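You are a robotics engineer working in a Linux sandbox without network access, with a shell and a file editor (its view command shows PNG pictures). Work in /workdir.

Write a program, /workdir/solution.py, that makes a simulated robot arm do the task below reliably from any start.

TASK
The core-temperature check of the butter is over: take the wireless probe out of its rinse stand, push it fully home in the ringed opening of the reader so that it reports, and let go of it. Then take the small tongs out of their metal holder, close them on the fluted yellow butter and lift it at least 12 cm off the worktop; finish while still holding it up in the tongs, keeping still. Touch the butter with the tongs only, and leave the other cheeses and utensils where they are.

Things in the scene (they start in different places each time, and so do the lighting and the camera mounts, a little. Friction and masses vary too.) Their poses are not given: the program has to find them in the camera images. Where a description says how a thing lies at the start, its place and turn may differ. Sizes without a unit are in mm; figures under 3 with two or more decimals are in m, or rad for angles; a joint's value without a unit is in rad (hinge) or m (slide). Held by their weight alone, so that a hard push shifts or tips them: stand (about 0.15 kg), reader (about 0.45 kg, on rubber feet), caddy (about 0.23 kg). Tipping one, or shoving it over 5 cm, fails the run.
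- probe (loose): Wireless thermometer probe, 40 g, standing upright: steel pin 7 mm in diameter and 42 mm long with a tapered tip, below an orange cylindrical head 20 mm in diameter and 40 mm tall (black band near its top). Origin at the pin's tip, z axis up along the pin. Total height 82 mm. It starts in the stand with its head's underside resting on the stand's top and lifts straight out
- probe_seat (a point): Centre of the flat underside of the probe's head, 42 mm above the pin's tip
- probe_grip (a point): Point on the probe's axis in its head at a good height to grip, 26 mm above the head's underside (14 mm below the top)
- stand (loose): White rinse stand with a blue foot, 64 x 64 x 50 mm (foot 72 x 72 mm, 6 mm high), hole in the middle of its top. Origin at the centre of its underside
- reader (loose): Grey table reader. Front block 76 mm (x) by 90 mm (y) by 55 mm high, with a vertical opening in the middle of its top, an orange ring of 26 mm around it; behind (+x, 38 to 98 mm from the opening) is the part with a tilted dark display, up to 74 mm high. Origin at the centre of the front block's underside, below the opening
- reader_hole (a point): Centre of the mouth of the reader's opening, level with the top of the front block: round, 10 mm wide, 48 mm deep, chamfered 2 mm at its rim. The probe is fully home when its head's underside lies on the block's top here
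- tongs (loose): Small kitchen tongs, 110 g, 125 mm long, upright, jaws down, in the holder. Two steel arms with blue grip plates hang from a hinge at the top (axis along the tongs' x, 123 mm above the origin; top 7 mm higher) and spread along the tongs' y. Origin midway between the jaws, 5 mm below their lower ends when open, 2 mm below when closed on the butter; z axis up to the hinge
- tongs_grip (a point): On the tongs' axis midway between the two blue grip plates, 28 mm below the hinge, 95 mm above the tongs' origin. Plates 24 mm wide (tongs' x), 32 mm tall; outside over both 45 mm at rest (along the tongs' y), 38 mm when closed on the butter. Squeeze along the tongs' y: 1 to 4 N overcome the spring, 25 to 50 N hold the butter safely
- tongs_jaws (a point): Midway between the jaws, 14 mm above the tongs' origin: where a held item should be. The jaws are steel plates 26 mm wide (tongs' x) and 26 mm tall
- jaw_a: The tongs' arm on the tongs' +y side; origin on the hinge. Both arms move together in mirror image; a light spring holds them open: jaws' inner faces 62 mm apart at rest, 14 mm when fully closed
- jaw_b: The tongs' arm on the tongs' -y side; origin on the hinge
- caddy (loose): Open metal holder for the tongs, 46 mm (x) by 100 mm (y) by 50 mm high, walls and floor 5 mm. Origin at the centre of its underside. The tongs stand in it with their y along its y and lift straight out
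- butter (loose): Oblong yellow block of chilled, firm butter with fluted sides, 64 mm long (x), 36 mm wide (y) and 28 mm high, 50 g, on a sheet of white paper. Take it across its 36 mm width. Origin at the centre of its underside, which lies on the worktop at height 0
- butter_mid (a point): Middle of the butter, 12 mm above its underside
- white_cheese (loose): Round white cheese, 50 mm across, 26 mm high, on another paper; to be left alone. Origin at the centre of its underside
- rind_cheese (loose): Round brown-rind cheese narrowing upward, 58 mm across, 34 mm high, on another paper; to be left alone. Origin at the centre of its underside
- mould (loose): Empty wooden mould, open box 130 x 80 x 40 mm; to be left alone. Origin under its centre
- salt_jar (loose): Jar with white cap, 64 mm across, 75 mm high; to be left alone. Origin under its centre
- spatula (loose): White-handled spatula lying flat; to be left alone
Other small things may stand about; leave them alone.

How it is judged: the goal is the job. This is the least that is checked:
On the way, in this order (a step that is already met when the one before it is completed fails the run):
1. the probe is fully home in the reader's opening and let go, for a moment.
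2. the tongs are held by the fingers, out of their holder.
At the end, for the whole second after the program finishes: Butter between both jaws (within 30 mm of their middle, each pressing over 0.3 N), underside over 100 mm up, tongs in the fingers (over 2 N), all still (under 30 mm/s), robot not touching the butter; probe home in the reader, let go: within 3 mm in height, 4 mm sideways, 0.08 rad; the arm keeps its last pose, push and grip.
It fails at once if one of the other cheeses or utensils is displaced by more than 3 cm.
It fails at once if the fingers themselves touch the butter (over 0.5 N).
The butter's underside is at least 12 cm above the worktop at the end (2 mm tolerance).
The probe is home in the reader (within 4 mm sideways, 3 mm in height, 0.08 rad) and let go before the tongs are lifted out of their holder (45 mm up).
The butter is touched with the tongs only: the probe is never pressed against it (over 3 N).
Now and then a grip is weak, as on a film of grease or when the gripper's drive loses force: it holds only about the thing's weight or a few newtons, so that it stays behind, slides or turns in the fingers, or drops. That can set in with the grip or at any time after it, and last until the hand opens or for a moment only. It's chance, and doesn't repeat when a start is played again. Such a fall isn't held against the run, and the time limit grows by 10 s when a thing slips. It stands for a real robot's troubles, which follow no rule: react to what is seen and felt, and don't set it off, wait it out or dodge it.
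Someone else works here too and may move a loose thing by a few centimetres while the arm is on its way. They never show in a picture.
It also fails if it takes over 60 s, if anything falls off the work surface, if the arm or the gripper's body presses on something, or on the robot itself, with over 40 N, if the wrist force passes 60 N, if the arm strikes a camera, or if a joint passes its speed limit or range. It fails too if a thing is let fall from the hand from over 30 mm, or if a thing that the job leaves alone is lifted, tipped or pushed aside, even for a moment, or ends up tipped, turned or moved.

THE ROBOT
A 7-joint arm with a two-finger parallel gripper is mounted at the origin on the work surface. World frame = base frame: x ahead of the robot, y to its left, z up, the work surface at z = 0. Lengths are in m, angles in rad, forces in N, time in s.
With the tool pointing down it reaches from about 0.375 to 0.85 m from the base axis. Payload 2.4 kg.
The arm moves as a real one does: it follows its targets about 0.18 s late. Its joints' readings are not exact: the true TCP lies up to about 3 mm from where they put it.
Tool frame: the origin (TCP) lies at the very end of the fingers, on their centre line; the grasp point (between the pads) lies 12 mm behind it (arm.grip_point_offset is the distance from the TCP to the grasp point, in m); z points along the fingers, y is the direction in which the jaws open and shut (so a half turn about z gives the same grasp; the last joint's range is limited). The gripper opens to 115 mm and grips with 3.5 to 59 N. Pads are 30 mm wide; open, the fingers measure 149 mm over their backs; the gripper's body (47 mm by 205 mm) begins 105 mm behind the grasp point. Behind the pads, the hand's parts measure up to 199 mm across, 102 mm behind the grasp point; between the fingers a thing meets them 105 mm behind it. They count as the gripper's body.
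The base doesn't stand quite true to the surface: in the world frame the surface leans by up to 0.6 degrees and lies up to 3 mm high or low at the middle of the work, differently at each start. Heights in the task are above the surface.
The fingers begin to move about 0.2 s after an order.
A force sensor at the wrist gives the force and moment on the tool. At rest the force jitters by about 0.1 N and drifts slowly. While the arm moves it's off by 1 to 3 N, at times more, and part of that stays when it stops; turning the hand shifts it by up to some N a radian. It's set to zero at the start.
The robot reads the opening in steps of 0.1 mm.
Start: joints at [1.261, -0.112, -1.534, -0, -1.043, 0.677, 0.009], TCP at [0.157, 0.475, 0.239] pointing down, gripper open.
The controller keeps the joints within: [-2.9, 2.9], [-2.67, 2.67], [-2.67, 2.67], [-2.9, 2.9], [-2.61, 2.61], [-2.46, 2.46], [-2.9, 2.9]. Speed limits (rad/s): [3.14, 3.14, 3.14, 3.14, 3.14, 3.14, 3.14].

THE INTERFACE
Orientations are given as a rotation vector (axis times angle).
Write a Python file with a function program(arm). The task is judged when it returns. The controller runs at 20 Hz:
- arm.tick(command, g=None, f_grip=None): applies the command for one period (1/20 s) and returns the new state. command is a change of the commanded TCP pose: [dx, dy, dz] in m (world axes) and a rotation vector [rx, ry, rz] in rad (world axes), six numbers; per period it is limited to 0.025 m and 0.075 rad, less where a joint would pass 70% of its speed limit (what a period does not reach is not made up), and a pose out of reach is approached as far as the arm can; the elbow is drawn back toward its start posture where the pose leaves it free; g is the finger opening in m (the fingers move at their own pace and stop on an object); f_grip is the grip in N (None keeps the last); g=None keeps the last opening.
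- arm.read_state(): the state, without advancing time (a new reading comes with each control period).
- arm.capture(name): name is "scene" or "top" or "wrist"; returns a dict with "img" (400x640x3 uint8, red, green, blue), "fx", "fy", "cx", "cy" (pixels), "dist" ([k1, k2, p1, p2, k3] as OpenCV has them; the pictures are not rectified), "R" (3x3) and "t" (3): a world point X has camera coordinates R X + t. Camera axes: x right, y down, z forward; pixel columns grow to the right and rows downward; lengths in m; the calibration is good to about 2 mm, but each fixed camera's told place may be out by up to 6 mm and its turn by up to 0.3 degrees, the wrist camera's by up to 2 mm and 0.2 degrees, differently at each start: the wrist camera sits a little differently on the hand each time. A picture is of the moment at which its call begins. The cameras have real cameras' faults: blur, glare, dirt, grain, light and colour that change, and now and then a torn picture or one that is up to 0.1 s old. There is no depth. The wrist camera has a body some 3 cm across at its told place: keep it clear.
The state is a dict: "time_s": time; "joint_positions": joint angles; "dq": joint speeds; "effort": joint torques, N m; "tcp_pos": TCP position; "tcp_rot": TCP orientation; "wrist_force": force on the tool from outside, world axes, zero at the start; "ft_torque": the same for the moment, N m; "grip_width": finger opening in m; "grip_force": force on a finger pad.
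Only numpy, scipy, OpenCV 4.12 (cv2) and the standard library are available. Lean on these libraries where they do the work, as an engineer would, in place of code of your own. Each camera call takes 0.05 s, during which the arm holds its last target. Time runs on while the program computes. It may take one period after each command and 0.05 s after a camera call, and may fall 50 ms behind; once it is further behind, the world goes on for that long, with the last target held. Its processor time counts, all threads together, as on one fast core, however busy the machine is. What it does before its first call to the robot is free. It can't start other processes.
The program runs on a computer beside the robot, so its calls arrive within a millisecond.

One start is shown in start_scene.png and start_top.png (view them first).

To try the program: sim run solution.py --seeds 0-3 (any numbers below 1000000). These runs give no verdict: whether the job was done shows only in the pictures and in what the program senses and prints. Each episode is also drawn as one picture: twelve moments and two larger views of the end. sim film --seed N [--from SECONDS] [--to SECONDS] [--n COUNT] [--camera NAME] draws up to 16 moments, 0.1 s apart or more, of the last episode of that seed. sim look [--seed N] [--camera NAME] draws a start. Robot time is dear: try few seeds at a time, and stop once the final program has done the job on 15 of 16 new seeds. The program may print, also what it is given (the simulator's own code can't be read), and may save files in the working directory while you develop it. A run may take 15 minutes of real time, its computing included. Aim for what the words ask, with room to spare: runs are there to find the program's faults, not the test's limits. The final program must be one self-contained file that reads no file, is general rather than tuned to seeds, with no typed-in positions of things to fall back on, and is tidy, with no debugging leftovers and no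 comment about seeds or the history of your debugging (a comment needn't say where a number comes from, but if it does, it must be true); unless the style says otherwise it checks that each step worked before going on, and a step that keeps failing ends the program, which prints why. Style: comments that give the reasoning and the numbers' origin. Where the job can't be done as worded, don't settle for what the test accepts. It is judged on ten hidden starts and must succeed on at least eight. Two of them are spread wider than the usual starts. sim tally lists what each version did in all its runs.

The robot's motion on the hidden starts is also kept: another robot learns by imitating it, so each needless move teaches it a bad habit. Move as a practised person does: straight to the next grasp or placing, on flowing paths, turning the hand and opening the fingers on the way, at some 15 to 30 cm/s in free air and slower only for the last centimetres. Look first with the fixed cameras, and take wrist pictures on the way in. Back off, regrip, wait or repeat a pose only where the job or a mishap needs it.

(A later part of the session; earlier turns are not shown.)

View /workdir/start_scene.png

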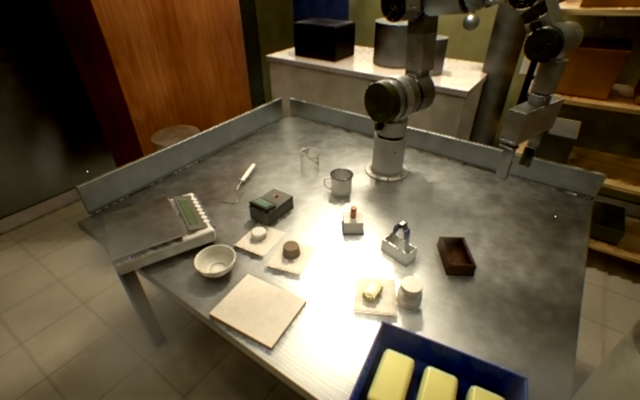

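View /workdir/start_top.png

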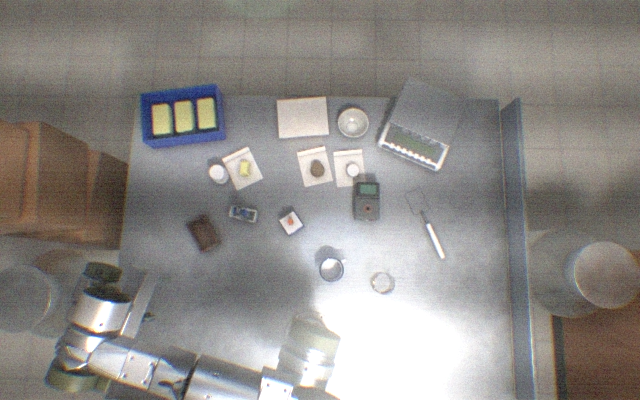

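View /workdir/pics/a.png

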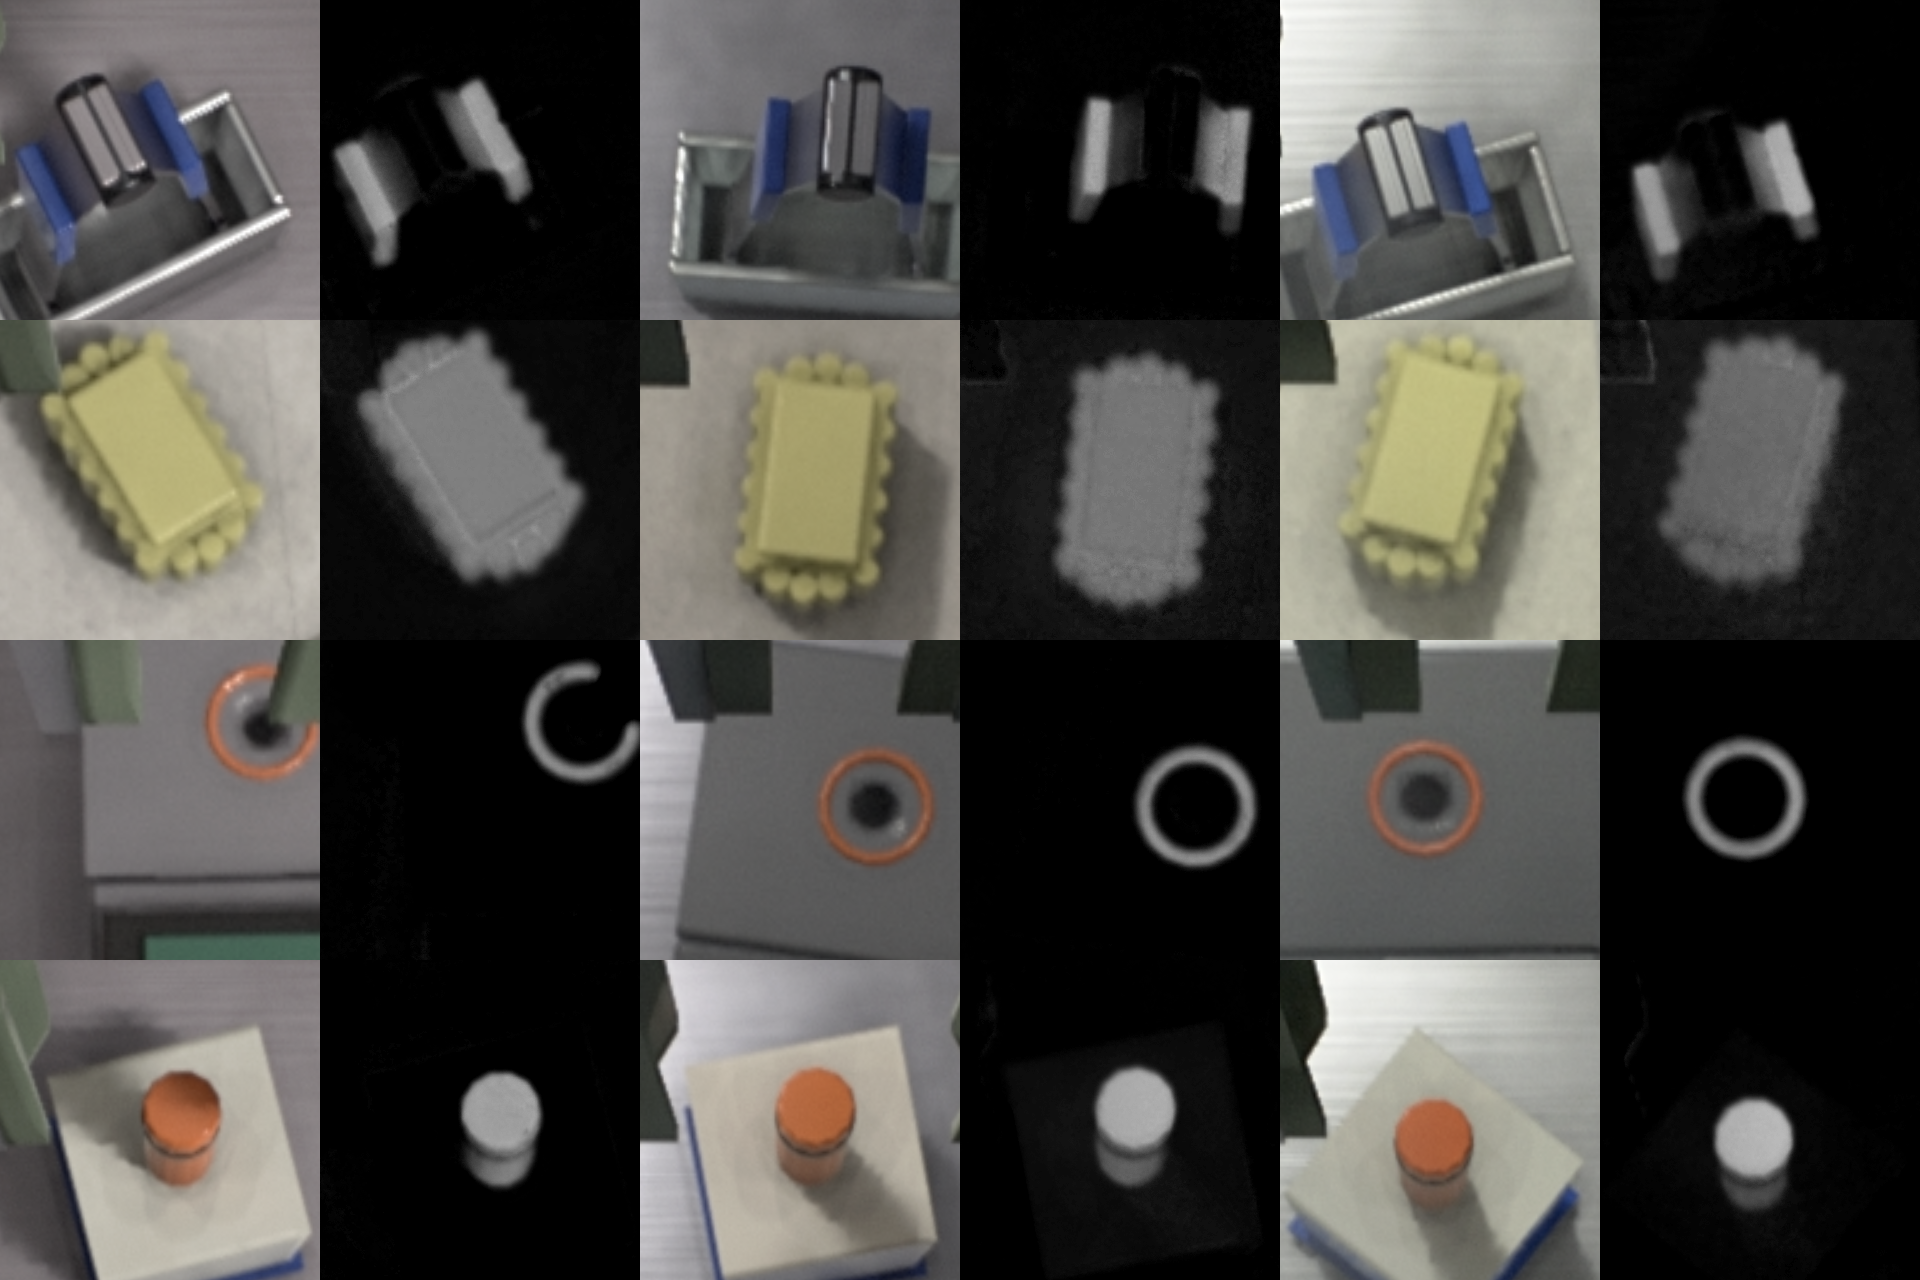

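```bash
cd /workdir; cat vis.py > v1.py; cat >> v1.py <<'E'
MM=1e-3
def box(x,y,z): return MM*np.array([(a,b,c) for a in x for b in y for c in z],float)
def drum(r,*z):
    a=np.linspace(0,2*np.pi,24,endpoint=False)
    return MM*np.vstack([np.c_[r*np.cos(a),r*np.sin(a),np.full(24,h)] for h in z])
Model=namedtuple("Model","colour z reach turns parts")
def plate(s): return np.vstack([box((-12,12),(s*15.3,s*20.5),(0,)),box((-12,12),(s*19.3,s*24.5),(-32,))])
PROBE=Model("orange",.090,.028,False,[(drum(10,-40,0),.65),(drum(10,0),1)])
RING=Model("orange",.055,.019,False,[(drum(14.7,0),1),(drum(11.3,0),0)])
TONGS=Model("blue",.113,.038,True,[(plate(1),.75),(plate(-1),.75),(np.vstack([box((-11,11),(-15,15),(0,)),box((-13,13),(-6,6),(16,))]),.15),(box((-12,12),(15.3,20.5),(0,)),1),(box((-12,12),(-15.3,-20.5),(0,)),1)])
BUTTER=Model("yellow",.014,.046,True,[(np.vstack([box((-26,26),(-17,17),(-14,12)),box((-31,31),(-6,6),(-14,12))]),1)])
def template(model,eye,yaw,cell):
    n=int(model.reach/cell); S=3
    im=np.zeros((S*(2*n+1),)*2,np.float32); c,s=np.cos(yaw),np.sin(yaw); R=np.array([[c,s,0],[-s,c,0],[0,0,1]])
    for pts,w in model.parts:
        p=pts@R; xy=eye[:2]+(p[:,:2]-eye[:2])*(eye[2]/(eye[2]-p[:,2:]))
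        px=(xy[:,::-1]/cell+n+.5)*S-.5
        cv2.fillConvexPoly(im,cv2.convexHull(np.round(px*16).astype(np.int32)),w,shift=4)
    return cv2.GaussianBlur(cv2.resize(im,None,fx=1/S,fy=1/S,interpolation=cv2.INTER_AREA),(0,0),.8)
def match(pic,model,near,radius,cell,yaws):
    m=int(radius/cell); n=m+int(model.reach/cell)
    tint=pic.tint(model.colour,near-[n*cell,n*cell,0],cell,(2*n+1,)*2)
    tint[::2]+=.08
    best=Fix(near,0,-1)
    for yaw in yaws:
        _,sc,_,(c,r)=cv2.minMaxLoc(cv2.matchTemplate(tint,template(model,pic.eye-near,yaw,cell),cv2.TM_CCOEFF_NORMED))
        if sc>best.score: best=Fix(near+[(r-m)*cell,(c-m)*cell,0],yaw,sc)
    return best
def locate(pic,model,near,radius=.06):
    near=np.r_[near[:2],model.z] if len(near)==2 else near
    f=match(pic,model,near,radius,.002,np.radians(np.arange(-90,90,12)) if model.turns else [0])
    if model.turns: f=match(pic,model,f.pos,.005,.001,f.yaw+np.radians(np.arange(-9,10,3)))
    return match(pic,model,f.pos,.003,.0005 if model.turns else .0003,f.yaw+np.radians([-1,0,1]) if model.turns else [0])
def down(yaw): return Rot.from_euler('z',yaw)*Rot.from_euler('y',np.pi)
def fold(a,ref=0): return ref+(a-ref+np.pi/2)%np.pi-np.pi/2
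DT=.05
def cap(v,m):
    n=np.linalg.norm(v); return v if n<=m else v*m/n
def toward(d,vmax,acc):
    n=np.linalg.norm(d)
    return cap(d/DT,min(vmax,np.sqrt(2*acc*n+(acc*DT)**2)-acc*DT))
class Hand:
    def __init__(s,arm):
        s.arm=arm; s.s=arm.read_state(); s.p=np.array([.157,.475,.239]); s.v=np.zeros(3); s.w=np.zeros(3)
        y=Rot.from_rotvec(s.s['tcp_rot']).apply([0,1,0]); s.rot=down(np.arctan2(-y[0],y[1])); s.g=None; s.f=None; s.owed=0
    def look(s,n='wrist'):
        s.owed=1; return Picture(s.arm.capture(n))
    def step(s,goal=None,rot=None,vxy=.25,vz=.2):
        p0,r0=s.p,s.rot
        if goal is None: goal=s.p
        for _ in range(1+s.owed):
            d=goal-s.p; v=cap(np.r_[toward(d[:2],vxy,.6),toward(d[2:],vz,.6)],.25)
            s.v=s.v+cap(v-s.v,1.0*DT); s.p=s.p+s.v*DT
            w=toward((rot*s.rot.inv()).as_rotvec(),.74,2) if rot is not None else np.zeros(3)
            s.w=s.w+cap(w-s.w,3*DT); s.rot=Rot.from_rotvec(s.w*DT)*s.rot
        s.owed=0
        s.s=s.arm.tick(np.r_[s.p-p0,(s.rot*r0.inv()).as_rotvec()],s.g,s.f)
    def wait(s,t):
        for _ in range(round(t/DT)): s.step()
    def go(s,goal,rot=None,vz=.2):
        while np.linalg.norm(goal-s.p)>1e-4: s.step(goal,rot,vz=vz)
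    def rise(s,z):
        while s.p[2]<z: s.step(s.p+[0,0,.2])
def approach(h,model,xy,yaw,clear,hover):
    fixes=[]; k=0; xy=np.array(xy)
    while True:
        dist=np.linalg.norm(xy-h.p[:2]); k+=1
        if dist<.13 and k%2==0:
            f=locate(h.look(),model,xy); print('%.2f'%h.s['time_s'],np.round((f.pos-h.s['tcp_pos'])*1000),np.round(f.pos*1000,1),round(np.degrees(f.yaw)),round(f.score,2))
            if f.score>.6:
                fixes.append(f); xy=np.median([q.pos[:2] for q in fixes[-3:]],0)
                if model.turns: yaw=np.median([fold(q.yaw,yaw) for q in fixes[-3:]])
        goal=np.r_[xy,hover+(clear-hover)*min(1,dist/.05)]
        if h.p[0]<.33 and h.p[1]>.2: goal[:2]=.5,.1
        h.step(goal,down(yaw),vz=.15)
        if (np.linalg.norm(h.s['tcp_pos']-np.r_[xy,hover])<.002) or k>150: return xy,yaw
def show(h,t): print(t,'%.2f'%h.s['time_s'],np.round(h.s['tcp_pos']*1000,1),np.round(h.p*1000,1),np.round(h.s['wrist_force'],1),'w %.1f f %.1f'%(h.s['grip_width']*1000,h.s['grip_force']))
def program(arm):
    h=Hand(arm); top,scene=h.look('top'),h.look('scene'); C=.003
    X,Y=np.meshgrid(np.arange(.22,.86,C),np.arange(-.56,.56,C),indexing='ij'); rad=np.hypot(X,Y); P={}
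    for name,z,i,o in (('orange',.075,.005,.035),('blue',.1,.005,.04),('yellow',.022,.01,.07),('green',.066,.01,.07)):
        k=int(o/C)|1
        a,b=[cv2.morphologyEx(cv2.GaussianBlur(p.tint(name,np.array([.22,-.56,z]),C,X.shape),(0,0),i/C),cv2.MORPH_TOPHAT,np.ones((k,k),np.uint8)) for p in (top,scene)]
        b=cv2.dilate(b,np.ones((7,7),np.uint8))
        if name=='blue': a,b=[cv2.GaussianBlur(x,(0,0),5) for x in (a,b)]
        m=(a*(b+.01)*((rad>.33)&(rad<.8))).argmax(); P[name]=np.array([X.flat[m],Y.flat[m]])
    print(P); h.g=.05; h.f=30
    xy,yaw=approach(h,PROBE,P['orange'],0,.2,.11)
    h.go(np.r_[xy,.061],vz=.1); h.wait(.3); h.look(); h.g=0
    for i in range(8): h.wait(.1); show(h,'close')
    h.look(); h.rise(.12)
    xy,yaw=approach(h,RING,P['green']-[.068,0],0,.18,.125)
    f0=h.s['wrist_force']
    while h.p[2]>.058 and (h.s['wrist_force']-f0)[2]<12: h.step(np.r_[xy,.057],vz=.05 if h.p[2]>.08 else .02); show(h,'ins')
    for i in range(5): h.wait(.05); show(h,'seat')
    h.g=.04; h.wait(.5); h.look(); h.rise(.11); h.g=.075
    xy,yaw=approach(h,TONGS,P['blue'],0,.21,.15)
    h.go(np.r_[xy,.083],down(yaw),vz=.1); h.wait(.3); h.look(); h.f=35
    for g in (50,48,46,45,44,43,42,41,40,38,36,34,32,0): h.g=g*MM; h.wait(.5); show(h,'g%d'%g)
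    h.look(); h.go(np.r_[xy,.1]); h.wait(.3); h.look()
    for g in (38,40,42,43,44,45): h.g=g*MM; h.wait(.7); show(h,'g%d'%g); h.look()
    h.g=0; h.wait(.6); h.rise(.15)
    xy,yaw=approach(h,BUTTER,P['yellow'],yaw,.2,.135)
    h.g=.044; h.wait(.6); h.look(); h.go(np.r_[xy,.085],down(yaw),vz=.08); h.wait(.3); show(h,'down'); h.look(); h.g=0; h.wait(.6); show(h,'shut'); h.look()
    h.go(np.r_[xy,.24]); h.wait(.5); show(h,'up'); h.look()
E
cat > wrap.py <<'E'

# ---- development wrapper: records everything the program sees
import pickle as _pk, zlib as _z
_inner = program
class _Rec:
    def __init__(s,arm): s.a=arm; s.grip_point_offset=arm.grip_point_offset; s.ticks=[]; s.pics=[]
    def read_state(s): return s.a.read_state()
    def tick(s,c,g=None,f_grip=None):
        g2,f2=_fault(s,g,f_grip)
        st=s.a.tick(c,g2,f2); s.ticks.append((np.array(c),g,f_grip,st)); return st
    def capture(s,n):
        st=s.a.read_state(); c=s.a.capture(n); s.pics.append((n,c,st)); return c
def _fault(s,g,f): return g,f
def program(arm):
    r=_Rec(arm)
    try: _inner(r)
    finally:
        fn='data/r%04d.pkl'%(_z.crc32(np.round(r.pics[0][1]['t'],4).tobytes())%10000); print(fn)
        _pk.dump((r.ticks,r.pics),open(fn,'wb'))
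E
cat v1.py wrap.py > dev.py; sim run dev.py --seeds 0,3
```

```text
seed 0: ran (35.05 s)
  peaks (forces smoothed over 0.04 s; joint_speed as a share of its limit): {'wrist_N': 31.05, 'joint_speed': 0.34}
  printed:
    {'orange': array([ 0.505, -0.107]), 'blue': array([0.469, 0.235]), 'yellow': array([0.67 , 0.022]), 'green': array([ 0.493, -0.23 ])}
    2.45 [  61. -151. -106.] [ 497.3 -107.6   90. ] 0 0.88
    2.60 [  48. -119. -106.] [ 497. -107.   90.] 0 0.89
    2.75 [  34.  -86. -106.] [ 496.6 -107.3   90. ] 0 0.89
    2.90 [  21.  -51. -106.] [ 496.1 -107.    90. ] 0 0.89
    3.05 [ 13. -24. -96.] [ 496.  -106.7   90. ] 0 0.89
    3.20 [  3.  -7. -80.] [ 495.8 -106.7   90. ] 0 0.89
    3.35 [  1.  -1. -58.] [ 495.7 -106.7   90. ] 0 0.9
    3.50 [  1.  -0. -37.] [ 495.5 -107.    90. ] 0 0.89
    3.65 [  1.  -0. -24.] [ 495.7 -107.    90. ] 0 0.88
    close 4.85 [ 495.6 -107.2   60.9] [ 495.7 -107.    61. ] [ 1.4 -1.8 -0.5] w 50.0 f 0.0
    close 4.95 [ 495.5 -107.2   60.8] [ 495.7 -107.    61. ] [ 1.4 -1.5 -0.4] w 50.0 f 0.0
    close 5.05 [ 495.5 -107.2   60.7] [ 495.7 -107.    61. ] [ 1.2 -1.7 -0.3] w 42.3 f 0.0
    close 5.15 [ 495.4 -107.2   60.6] [ 495.7 -107.    61. ] [ 1.2 -1.6 -0.4] w 30.5 f 0.0
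    close 5.25 [ 495.4 -107.2   60.6] [ 495.7 -107.    61. ] [ 1.2 -1.8 -0.1] w 19.3 f 30.1
    close 5.35 [ 495.4 -107.2   60.6] [ 495.7 -107.    61. ] [ 1.5 -1.5  0.1] w 19.3 f 30.0
    close 5.45 [ 495.4 -107.2   60.6] [ 495.7 -107.    61. ] [ 1.3 -1.6 -0.2] w 19.3 f 30.0
    close 5.55 [ 495.4 -107.2   60.6] [ 495.7 -107.    61. ] [ 1.4 -1.8 -0. ] w 19.3 f 30.0
    6.10 [-77. -99. -67.] [ 419.  -207.1   55. ] 0 0.82
    6.25 [-72. -89. -91.] [ 419.3 -206.5   55. ] 0 0.83
    6.40 [ -55.  -67. -109.] [ 419.5 -205.7   55. ] 0 0.81
    6.55 [ -38.  -38. -125.] [ 419.6 -205.1   55. ] 0 0.5
    6.70 [ -16.  -16. -122.] [ 420.2 -204.2   55. ] 0 0.66
    6.85 [  -2.   -3. -103.] [ 420.1 -204.    55. ] 0 0.85
    7.00 [  0.   0. -86.] [ 420.1 -204.2   55. ] 0 0.76
    7.15 [  1.  -0. -74.] [ 419.8 -204.2   55. ] 0 0.74
    ins 7.30 [ 420.  -204.5  126. ] [ 420.1 -204.2  122.5] [ 1.5 -1.8 -0.8] w 19.3 f 30.0
    ins 7.35 [ 420.3 -204.5  125.6] [ 420.1 -204.2  120. ] [ 1.6 -1.4 -0.2] w 19.3 f 30.0
    ins 7.40 [ 420.6 -204.7  124.6] [ 420.1 -204.2  117.5] [ 1.5 -1.7  0.1] w 19.3 f 30.0
    ins 7.45 [ 420.7 -204.8  122.9] [ 420.1 -204.2  115. ] [ 1.6 -1.6 -0.4] w 19.3 f 30.0
    ins 7.50 [ 420.4 -204.6  120.5] [ 420.1 -204.2  112.5] [ 1.5 -1.6 -0.4] w 19.3 f 30.0
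    ins 7.55 [ 419.9 -204.4  117.8] [ 420.1 -204.2  110. ] [ 1.6 -1.4 -0.7] w 19.3 f 30.0
    ins 7.60 [ 419.8 -204.3  115.2] [ 420.1 -204.2  107.5] [ 1.4 -1.6 -0.9] w 19.3 f 30.0
    ins 7.65 [ 419.7 -204.3  112.7] [ 420.1 -204.2  105. ] [ 1.2 -1.8 -0.8] w 19.3 f 30.0
    ins 7.70 [ 419.7 -204.3  110.2] [ 420.1 -204.2  102.5] [ 1.4 -1.5 -0.9] w 19.3 f 30.0
    ins 7.75 [ 419.8 -204.3  107.7] [ 420.1 -204.2  100. ] [ 1.1 -1.5 -0.7] w 19.3 f 30.0
    ins 7.80 [ 419.8 -204.3  105.2] [ 420.1 -204.2   97.5] [ 1.6 -1.3 -0.6] w 19.3 f 30.0
    ins 7.85 [ 419.8 -204.3  102.8] [ 420.1 -204.2   95. ] [ 1.6 -1.7 -0.6] w 19.3 f 30.0
    ins 7.90 [ 419.8 -204.3  100.3] [ 420.1 -204.2   92.5] [ 1.4 -1.3 -0.5] w 19.3 f 30.0
    ins 7.95 [ 419.8 -204.3   97.8] [ 420.1 -204.2   90. ] [ 1.3 -1.5 -0.6] w 19.3 f 30.0
    ins 8.00 [ 419.8 -204.4   95.3] [ 420.1 -204.2   87.5] [ 1.1 -1.7 -0.6] w 19.3 f 30.0
    ins 8.05 [ 419.8 -204.4   92.8] [ 420.1 -204.2   85. ] [ 1.4 -1.3 -1. ] w 19.3 f 30.0
    ins 8.10 [ 419.8 -204.4   90.3] [ 420.1 -204.2   82.5] [ 1.6 -1.4 -0.4] w 19.3 f 30.0
    ins 8.15 [ 419.8 -204.4   87.8] [ 420.1 -204.2   80. ] [ 1.1 -1.7 -0.7] w 19.3 f 30.0
    ins 8.20 [ 419.8 -204.4   85.3] [ 420.1 -204.2   79. ] [ 1.2 -1.6 -0.6] w 19.3 f 30.0
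    ins 8.25 [ 419.7 -204.3   82.9] [ 420.1 -204.2   78. ] [ 1.5 -2.  -0.7] w 19.3 f 30.0
    ins 8.30 [ 419.5 -204.3   80.8] [ 420.1 -204.2   77. ] [ 1.6 -1.7 -1. ] w 19.3 f 30.0
    ins 8.35 [ 419.3 -204.4   79.3] [ 420.1 -204.2   76. ] [ 1.  -2.  -0.5] w 19.3 f 30.0
    ins 8.40 [ 419.5 -204.5   78.1] [ 420.1 -204.2   75. ] [ 1.3 -1.9 -0.6] w 19.3 f 30.0
    ins 8.45 [ 419.8 -204.6   77.1] [ 420.1 -204.2   74. ] [ 1.3 -1.6 -0.4] w 19.3 f 30.0
    ins 8.50 [ 419.8 -204.7   76.1] [ 420.1 -204.2   73. ] [ 1.6 -1.6 -0.7] w 19.3 f 30.0
    ins 8.55 [ 419.8 -204.7   75.1] [ 420.1 -204.2   72. ] [ 1.4 -1.7 -0.8] w 19.3 f 30.0
    ins 8.60 [ 419.8 -204.7   74. ] [ 420.1 -204.2   71. ] [ 1.5 -1.8 -0.8] w 19.3 f 30.0
    ins 8.65 [ 419.8 -204.7   73. ] [ 420.1 -204.2   70. ] [ 1.4 -2.2 -1. ] w 19.3 f 30.0
    ins 8.70 [ 419.8 -204.6   72. ] [ 420.1 -204.2   69. ] [ 1.4 -1.8 -0.7] w 19.3 f 30.0
    ins 8.75 [ 419.8 -204.6   70.9] [ 420.1 -204.2   68. ] [ 1.6 -1.6 -0.8] w 19.3 f 30.0
    ins 8.80 [ 419.7 -204.6   69.9] [ 420.1 -204.2   67. ] [ 1.6 -1.6 -0.8] w 19.3 f 30.0
    ins 8.85 [ 419.7 -204.6   68.9] [ 420.1 -204.2   66. ] [ 1.3 -1.5 -0.9] w 19.3 f 30.0
    ins 8.90 [ 419.7 -204.6   67.9] [ 420.1 -204.2   65. ] [ 1.3 -1.7 -0.8] w 19.3 f 30.0
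    ins 8.95 [ 419.7 -204.6   66.9] [ 420.1 -204.2   64. ] [ 0.9 -1.8 -0.7] w 19.3 f 30.0
    ins 9.00 [ 419.7 -204.6   65.9] [ 420.1 -204.2   63. ] [ 1.3 -1.9 -0.5] w 19.3 f 30.0
    ins 9.05 [ 419.7 -204.6   65.4] [ 420.1 -204.2   62. ] [ 0.1 -1.   3.1] w 19.3 f 30.0
    ins 9.10 [ 420.  -204.9   65.3] [ 420.1 -204.2   61. ] [-0.8 -0.9 10.4] w 19.3 f 30.0
    ins 9.15 [ 420.1 -204.9   65.3] [ 420.1 -204.2   60. ] [-1.6 -0.3 16.1] w 19.3 f 30.0
    seat 9.20 [ 420.1 -204.9   65.2] [ 420.1 -204.2   60. ] [-2.7  0.2 21.4] w 19.3 f 30.0
    seat 9.25 [ 420.1 -204.9   65.2] [ 420.1 -204.2   60. ] [-3.5  0.9 25.8] w 19.3 f 30.0
    seat 9.30 [ 420.1 -204.9   65.1] [ 420.1 -204.2   60. ] [-4.   1.  27.9] w 19.3 f 30.0
    seat 9.35 [ 420.1 -204.9   65.1] [ 420.1 -204.2   60. ] [-4.2  1.3 29.1] w 19.3 f 30.0
    seat 9.40 [ 420.1 -204.9   65.1] [ 420.1 -204.2   60. ] [-4.3  1.3 29.7] w 19.3 f 30.0
    11.70 [  13.  162. -100.] [462.5 234.5 113. ] -19 0.73
    11.85 [  10.  126. -100.] [463. 231. 113.] -18 0.73
    12.00 [   8.   89. -100.] [463.3 229.8 113. ] -17 0.7
    12.15 [  6.  52. -99.] [463.5 229.  113. ] -17 0.69
    12.30 [  5.  24. -92.] [463.8 229.3 113. ] -18 0.7
    12.45 [  3.   7. -76.] [464.  228.8 113. ] -18 0.71
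    12.60 [  2.   2. -56.] [463.8 229.  113. ] -18 0.72
    12.75 [  1.   2. -42.] [463.8 229.  113. ] -18 0.72
    12.90 [ -0.   1. -38.] [463.3 229.  113. ] -18 0.72
    g50 14.70 [463.4 228.   82.6] [463.8 229.   83. ] [ 1.4 -2.3 -0.1] w 50.7 f 0.0
    g48 15.20 [463.3 228.1  82.6] [463.8 229.   83. ] [ 1.2 -2.4 -0.1] w 48.1 f 1.3
    g46 15.70 [463.4 228.2  82.7] [463.8 229.   83. ] [ 1.2 -2.4  1.3] w 46.0 f 2.0
    g45 16.20 [463.5 228.2  82.7] [463.8 229.   83. ] [ 1.3 -2.5  1.6] w 45.1 f 2.4
    g44 16.70 [463.5 228.2  82.8] [463.8 229.   83. ] [ 1.4 -2.4  2.1] w 44.0 f 2.7
    g43 17.20 [463.6 228.2  82.9] [463.8 229.   83. ] [ 1.4 -2.6  2.6] w 43.1 f 2.9
    g42 17.70 [463.6 228.2  82.9] [463.8 229.   83. ] [ 1.3 -2.5  2.9] w 42.1 f 3.1
    g41 18.20 [463.6 228.2  82.9] [463.8 229.   83. ] [ 1.3 -2.6  3.2] w 41.1 f 3.4
    g40 18.70 [463.6 228.2  82.9] [463.8 229.   83. ] [ 1.4 -2.6  3.5] w 40.1 f 3.5
    g38 19.20 [463.7 228.3  83. ] [463.8 229.   83. ] [ 1.4 -2.6  3.5] w 38.1 f 4.2
    g36 19.70 [463.7 228.3  83. ] [463.8 229.   83. ] [ 1.5 -2.3  3. ] w 36.1 f 6.8
    g34 20.20 [463.6 228.2  82.8] [463.8 229.   83. ] [ 1.7 -2.3  2.1] w 34.3 f 10.6
    g32 20.70 [463.4 228.2  82.6] [463.8 229.   83. ] [ 1.6 -2.1  0.5] w 32.5 f 21.7
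    g0 21.20 [463.4 228.2  82.6] [463.8 229.   83. ] [ 1.6 -2.   0. ] w 31.6 f 34.8
    g38 22.60 [463.4 228.2  99.5] [463.8 229.  100. ] [ 1.4 -1.9 -1.5] w 38.1 f 2.7
    g40 23.35 [463.1 228.1  99.5] [463.8 229.  100. ] [ 1.5 -2.  -1.5] w 40.0 f 1.9
    g42 24.10 [463.1 228.   99.5] [463.8 229.  100. ] [ 1.4 -2.2 -1.4] w 42.1 f 1.6
    g43 24.85 [463.1 228.   99.5] [463.8 229.  100. ] [ 1.3 -2.2 -1.4] w 43.0 f 1.5
    g44 25.60 [463.1 228.   99.5] [463.8 229.  100. ] [ 1.4 -2.3 -1.5] w 44.0 f 1.4
    g45 26.35 [463.2 227.8  99.5] [463.8 229.  100. ] [ 1.5 -2.1 -1.3] w 45.1 f 1.2
    28.20 [  99. -107. -190.] [661.   21.5  14. ] 17 0.88
    28.35 [  75.  -82. -189.] [661.   21.5  14. ] 17 0.89
    28.50 [  50.  -54. -189.] [660.5  22.   14. ] 17 0.87
    28.65 [  27.  -28. -187.] [660.5  21.5  14. ] 16 0.87
    28.80 [  11.  -10. -172.] [660.  21.  14.] 19 0.86
    28.95 [   4.   -2. -154.] [660.   20.5  14. ] 18 0.82
    29.10 [   1.   -0. -137.] [660.5  20.   14. ] 21 0.79
    29.25 [   1.    1. -129.] [660.5  20.   14. ] 20 0.77
    29.40 [   0.    1. -128.] [660.   19.5  14. ] 20 0.76
    29.55 [  -1.    1. -127.] [660.  20.  14.] 18 0.75
    29.70 [   0.    1. -123.] [660.5  20.   14. ] 19 0.75
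    down 31.45 [660.2  18.8  85.3] [660.   20.   85.1] [ 1.4 -1.  -1.2] w 44.0 f 1.4
    shut 32.10 [660.1  19.   84.7] [660.   20.   85.1] [ 1.  -1.1  0.2] w 37.7 f 35.0
    up 33.70 [658.9  18.9 239. ] [660.  20. 240.] [ 1.5 -0.9 -1.9] w 37.7 f 35.0
    data/r4450.pkl
seed 3: ran (35.75 s, 0.05 s of it while the program computed)
  peaks (forces smoothed over 0.04 s; joint_speed as a share of its limit): {'wrist_N': 28.04, 'joint_speed': 0.21}; upsets: ['reader was moved 25 mm at 4.2 s']
  printed:
    {'orange': array([ 0.538, -0.137]), 'blue': array([0.502, 0.172]), 'yellow': array([ 0.652, -0.059]), 'green': array([ 0.427, -0.359])}
    2.65 [  68. -133. -106.] [ 535.1 -130.1   90. ] 0 0.9
    2.80 [  54. -103. -106.] [ 535.1 -130.4   90. ] 0 0.91
    2.95 [  38.  -70. -106.] [ 534.8 -130.8   90. ] 0 0.91
    3.10 [  22.  -39. -103.] [ 534.8 -131.    90. ] 0 0.9
    3.25 [ 14. -16. -88.] [ 535.1 -131.1   90. ] 0 0.9
    3.40 [  3.  -4. -72.] [ 535.1 -131.3   90. ] 0 0.9
    3.55 [  2.  -1. -50.] [ 535.1 -131.1   90. ] 0 0.91
    3.70 [  2.  -0. -31.] [ 535.4 -131.4   90. ] 0 0.91
    3.85 [  2.  -0. -22.] [ 536.  -131.6   90. ] 0 0.9
    close 5.05 [ 535.4 -131.7   60.9] [ 535.4 -131.4   61. ] [-0.1 -0.5 -0.7] w 50.0 f 0.0
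    close 5.15 [ 535.3 -131.7   60.8] [ 535.4 -131.4   61. ] [-0.1 -0.5 -0.7] w 50.0 f 0.0
    close 5.25 [ 535.2 -131.7   60.7] [ 535.4 -131.4   61. ] [-0.1 -0.5 -0.6] w 42.3 f 0.0
    close 5.35 [ 535.2 -131.7   60.6] [ 535.4 -131.4   61. ] [ 0.1 -0.4 -0.7] w 30.5 f 0.0
    close 5.45 [ 535.2 -131.7   60.6] [ 535.4 -131.4   61. ] [-0.  -0.4 -0.3] w 19.3 f 30.1
    close 5.55 [ 535.2 -131.7   60.6] [ 535.4 -131.4   61. ] [-0.  -0.7 -0.4] w 19.3 f 30.0
    close 5.65 [ 535.2 -131.7   60.6] [ 535.4 -131.4   61. ] [ 0.  -0.5 -0.4] w 19.3 f 30.0
    close 5.75 [ 535.2 -131.7   60.6] [ 535.4 -131.4   61. ] [-0.  -0.5 -0.2] w 19.3 f 30.0
    7.00 [-110.  -90. -129.] [ 340.1 -333.9   55. ] 0 0.73
    7.15 [ -90.  -64. -129.] [ 339.8 -333.9   55. ] 0 0.54
    7.30 [ -66.    6. -129.] [ 335.6 -287.1   55. ] 0 0.29
    7.45 [ -73.    6. -128.] [ 301.2 -307.4   55. ] 0 0.29
    7.60 [ -66.    6. -114.] [ 287.4 -320.2   55. ] 0 0.32
    7.75 [ -3.  -3. -93.] [ 339.5 -333.3   55. ] 0 0.67
    7.90 [ -1.  -0. -79.] [ 339.5 -333.3   55. ] 0 0.69
    ins 8.10 [ 340.1 -333.1  126.2] [ 339.5 -333.3  122.5] [ 0.  -0.7 -1.2] w 19.3 f 30.0
    ins 8.15 [ 340.2 -333.3  125.7] [ 339.5 -333.3  120. ] [-0.2 -0.7 -0.7] w 19.3 f 30.0
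    ins 8.20 [ 340.5 -333.6  124.8] [ 339.5 -333.3  117.5] [-0.1 -0.9 -0.6] w 19.3 f 30.0
    ins 8.25 [ 340.6 -333.7  123. ] [ 339.5 -333.3  115. ] [-0.  -0.6 -0.8] w 19.3 f 30.0
    ins 8.30 [ 340.2 -333.5  120.6] [ 339.5 -333.3  112.5] [-0.3 -0.5 -0.3] w 19.3 f 30.0
    ins 8.35 [ 339.8 -333.2  117.9] [ 339.5 -333.3  110. ] [ 0.2 -0.7 -0.9] w 19.3 f 30.0
    ins 8.40 [ 339.6 -333.1  115.3] [ 339.5 -333.3  107.5] [-0.2 -1.1 -0.8] w 19.3 f 30.0
    ins 8.45 [ 339.6 -333.1  112.7] [ 339.5 -333.3  105. ] [-0.1 -0.7 -1. ] w 19.3 f 30.0
    ins 8.50 [ 339.6 -333.1  110.2] [ 339.5 -333.3  102.5] [-0.  -0.8 -1. ] w 19.3 f 30.0
    ins 8.55 [ 339.6 -333.1  107.7] [ 339.5 -333.3  100. ] [ 0.3 -0.7 -1.2] w 19.3 f 30.0
    ins 8.60 [ 339.4 -333.3  105.3] [ 339.5 -333.3   97.5] [ 0.1 -0.5 -0.9] w 19.3 f 30.0
    ins 8.65 [ 339.3 -333.4  102.8] [ 339.5 -333.3   95. ] [ 0.1 -0.5 -0.7] w 19.3 f 30.0
    ins 8.70 [ 339.3 -333.4  100.3] [ 339.5 -333.3   92.5] [-0.1 -0.6 -0.9] w 19.3 f 30.0
    ins 8.75 [ 339.3 -333.4   97.8] [ 339.5 -333.3   90. ] [-0.1 -0.5 -1.2] w 19.3 f 30.0
    ins 8.80 [ 339.3 -333.5   95.3] [ 339.5 -333.3   87.5] [-0.2 -0.5 -0.9] w 19.3 f 30.0
    ins 8.85 [ 339.3 -333.5   92.8] [ 339.5 -333.3   85. ] [-0.1 -0.7 -1. ] w 19.3 f 30.0
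    ins 8.90 [ 339.3 -333.5   90.3] [ 339.5 -333.3   82.5] [ 0.1 -0.9 -1.2] w 19.3 f 30.0
    ins 8.95 [ 339.3 -333.5   87.8] [ 339.5 -333.3   80. ] [ 0.  -0.7 -0.8] w 19.3 f 30.0
    ins 9.00 [ 339.3 -333.5   85.3] [ 339.5 -333.3   77.5] [ 0.4 -0.9 -1.1] w 19.3 f 30.0
    ins 9.05 [ 339.3 -333.5   82.9] [ 339.5 -333.3   76.5] [ 0.  -0.2 -1.3] w 19.3 f 30.0
    ins 9.10 [ 339.2 -333.5   80.4] [ 339.5 -333.3   75.5] [ 0.5 -0.6 -1.2] w 19.3 f 30.0
    ins 9.15 [ 339.  -333.3   78.3] [ 339.5 -333.3   74.5] [ 0.1 -0.8 -1.2] w 19.3 f 30.0
    ins 9.20 [ 338.9 -333.2   76.8] [ 339.5 -333.3   73.5] [-0.2 -0.7 -1.3] w 19.3 f 30.0
    ins 9.25 [ 339.1 -333.4   75.6] [ 339.5 -333.3   72.5] [-0.3 -0.6 -0.8] w 19.3 f 30.0
    ins 9.30 [ 339.3 -333.6   74.6] [ 339.5 -333.3   71.5] [-0.2 -0.8 -0.6] w 19.3 f 30.0
    ins 9.35 [ 339.4 -333.6   73.6] [ 339.5 -333.3   70.5] [-0.3 -0.6 -0.9] w 19.3 f 30.0
    ins 9.40 [ 339.4 -333.6   72.6] [ 339.5 -333.3   69.5] [-0.2 -0.8 -0.9] w 19.3 f 30.0
    ins 9.45 [ 339.3 -333.6   71.5] [ 339.5 -333.3   68.5] [-0.2 -1.  -0.7] w 19.3 f 30.0
    ins 9.50 [ 339.3 -333.6   70.5] [ 339.5 -333.3   67.5] [ 0.1 -1.  -0.6] w 19.3 f 30.0
    ins 9.55 [ 339.3 -333.6   69.5] [ 339.5 -333.3   66.5] [-0.1 -0.8 -0.7] w 19.3 f 30.0
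    ins 9.60 [ 339.3 -333.6   68.5] [ 339.5 -333.3   65.5] [-0.2 -0.8 -0.7] w 19.3 f 30.0
    ins 9.65 [ 339.3 -333.5   67.4] [ 339.5 -333.3   64.5] [-0.1 -0.8 -1.1] w 19.3 f 30.0
    ins 9.70 [ 339.3 -333.5   66.4] [ 339.5 -333.3   63.5] [-0.3 -0.8 -0.9] w 19.3 f 30.0
    ins 9.75 [ 339.3 -333.5   65.4] [ 339.5 -333.3   62.5] [ 0.3 -0.7 -0.6] w 19.3 f 30.0
    ins 9.80 [ 339.3 -333.5   64.4] [ 339.5 -333.3   61.5] [-0.1 -0.7 -0.9] w 19.3 f 30.0
    ins 9.85 [ 339.2 -333.5   63.4] [ 339.5 -333.3   60.5] [-0.2 -0.8  5.4] w 19.3 f 30.0
    ins 9.90 [ 339.5 -333.8   63.4] [ 339.5 -333.3   59.5] [-0.7 -0.5  7.8] w 19.3 f 30.0
    ins 9.95 [ 339.5 -333.9   63.3] [ 339.5 -333.3   58.5] [-1.7  1.2 13.8] w 19.3 f 30.0
    seat 10.00 [ 339.5 -333.9   63.2] [ 339.5 -333.3   58.5] [-2.5  2.1 18.4] w 19.3 f 30.0
    seat 10.05 [ 339.5 -333.9   63.2] [ 339.5 -333.3   58.5] [-3.   2.9 22.4] w 19.3 f 30.0
    seat 10.10 [ 339.5 -333.9   63.2] [ 339.5 -333.3   58.5] [-3.1  3.4 24.8] w 19.3 f 30.0
    seat 10.15 [ 339.5 -334.    63.2] [ 339.5 -333.3   58.5] [-3.5  3.6 25.8] w 19.3 f 30.0
    seat 10.20 [ 339.5 -334.    63.2] [ 339.5 -333.3   58.5] [-3.8  3.6 26.7] w 19.3 f 30.0
    12.90 [  46.  136. -100.] [499.5 161.  113. ] 24 0.8
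    13.05 [  36.  104. -100.] [500.  160.5 113. ] 26 0.82
    13.20 [  26.   70. -100.] [500.8 160.8 113. ] 27 0.79
    13.35 [ 14.  37. -98.] [500.5 159.8 113. ] 27 0.76
    13.50 [  9.  15. -83.] [500.5 160.  113. ] 26 0.74
    13.65 [  2.   3. -67.] [501.  159.5 113. ] 27 0.74
    13.80 [  2.   1. -51.] [501.  159.3 113. ] 26 0.75
    13.95 [  1.   1. -44.] [501.  159.5 113. ] 26 0.75
    14.10 [  0.   1. -40.] [501.  159.5 113. ] 26 0.75
    g50 15.90 [500.8 159.2  82.6] [501.  159.5  83. ] [-0.1 -0.6 -0.6] w 50.7 f 0.0
    g48 16.40 [500.7 159.3  82.5] [501.  159.5  83. ] [ 0.1 -0.9 -0.4] w 48.0 f 0.1
    g46 16.90 [500.8 159.4  82.6] [501.  159.5  83. ] [ 0.1 -0.5  0.1] w 46.0 f 1.7
    g45 17.40 [500.8 159.4  82.7] [501.  159.5  83. ] [-0.2 -0.5  0.6] w 45.1 f 2.3
    g44 17.90 [500.9 159.4  82.8] [501.  159.5  83. ] [-0.1 -0.6  1.4] w 44.0 f 2.7
    g43 18.40 [501.  159.4  82.8] [501.  159.5  83. ] [ 0.  -0.5  2. ] w 43.1 f 3.0
    g42 18.90 [501.  159.4  82.9] [501.  159.5  83. ] [ 0.2 -0.5  2.6] w 42.1 f 3.3
    g41 19.40 [501.1 159.5  82.9] [501.  159.5  83. ] [ 0.1 -0.6  2.7] w 41.1 f 3.6
    g40 19.90 [501.1 159.5  83. ] [501.  159.5  83. ] [-0.1 -0.4  3.3] w 40.1 f 3.7
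    g38 20.40 [501.2 159.5  83. ] [501.  159.5  83. ] [ 0.  -0.3  3.7] w 38.1 f 4.5
    g36 20.90 [501.2 159.5  83. ] [501.  159.5  83. ] [ 0.1 -0.6  3.3] w 36.2 f 7.9
    g34 21.40 [501.  159.4  82.8] [501.  159.5  83. ] [ 0.1 -0.7  2.1] w 34.3 f 9.3
    g32 21.90 [500.9 159.4  82.7] [501.  159.5  83. ] [ 0.2 -0.5  0.6] w 32.7 f 27.0
    g0 22.40 [500.8 159.4  82.6] [501.  159.5  83. ] [ 0.1 -0.5  0.3] w 32.2 f 34.7
    g38 23.80 [500.7 159.3  99.5] [501.  159.5 100. ] [ 0.3 -0.3 -1.7] w 38.1 f 2.9
    g40 24.55 [500.7 159.4  99.5] [501.  159.5 100. ] [ 0.2 -0.4 -1.9] w 40.0 f 2.1
    g42 25.30 [500.7 159.4  99.5] [501.  159.5 100. ] [ 0.2 -0.2 -1.8] w 42.1 f 1.7
    g43 26.05 [500.7 159.4  99.5] [501.  159.5 100. ] [ 0.2 -0.4 -1.7] w 43.0 f 1.5
    g44 26.80 [500.7 159.3  99.5] [501.  159.5 100. ] [ 0.3 -0.3 -1.7] w 44.0 f 1.4
    g45 27.55 [500.7 159.4  99.5] [501.  159.5 100. ] [ 0.1 -0.2 -1.8] w 45.1 f 1.2
    29.30 [  78. -127. -190.] [644.  -60.5  14. ] 31 0.9
    29.45 [  59.  -99. -189.] [643.5 -61.   14. ] 32 0.9
    29.60 [  40.  -68. -190.] [643.8 -61.2  14. ] 32 0.9
    29.75 [  21.  -38. -187.] [643.3 -61.5  14. ] 32 0.9
    29.90 [  11.  -17. -173.] [644.5 -62.2  14. ] 39 0.86
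    30.05 [   2.   -6. -153.] [644.8 -62.   14. ] 37 0.81
    30.20 [   3.   -3. -133.] [645. -62.  14.] 37 0.78
    30.35 [   1.   -1. -124.] [644.3 -62.   14. ] 35 0.75
    down 32.10 [644.9 -62.1  85.3] [644.8 -62.   85.1] [ 0.1 -0.3 -1.6] w 44.0 f 1.4
    shut 32.75 [644.9 -62.3  84.7] [644.8 -62.   85.1] [-0.2 -0.2 -0.7] w 37.6 f 35.0
    up 34.35 [643.8 -62.2 239.1] [644.8 -62.  240. ] [ 0.4 -0.3 -2.1] w 37.6 f 35.0
    data/r0861.pkl
seed 0 drawn, picture: /workdir/pics/film_17_0.png
seed 3 drawn, picture: /workdir/pics/film_17_3.png
2 run
```

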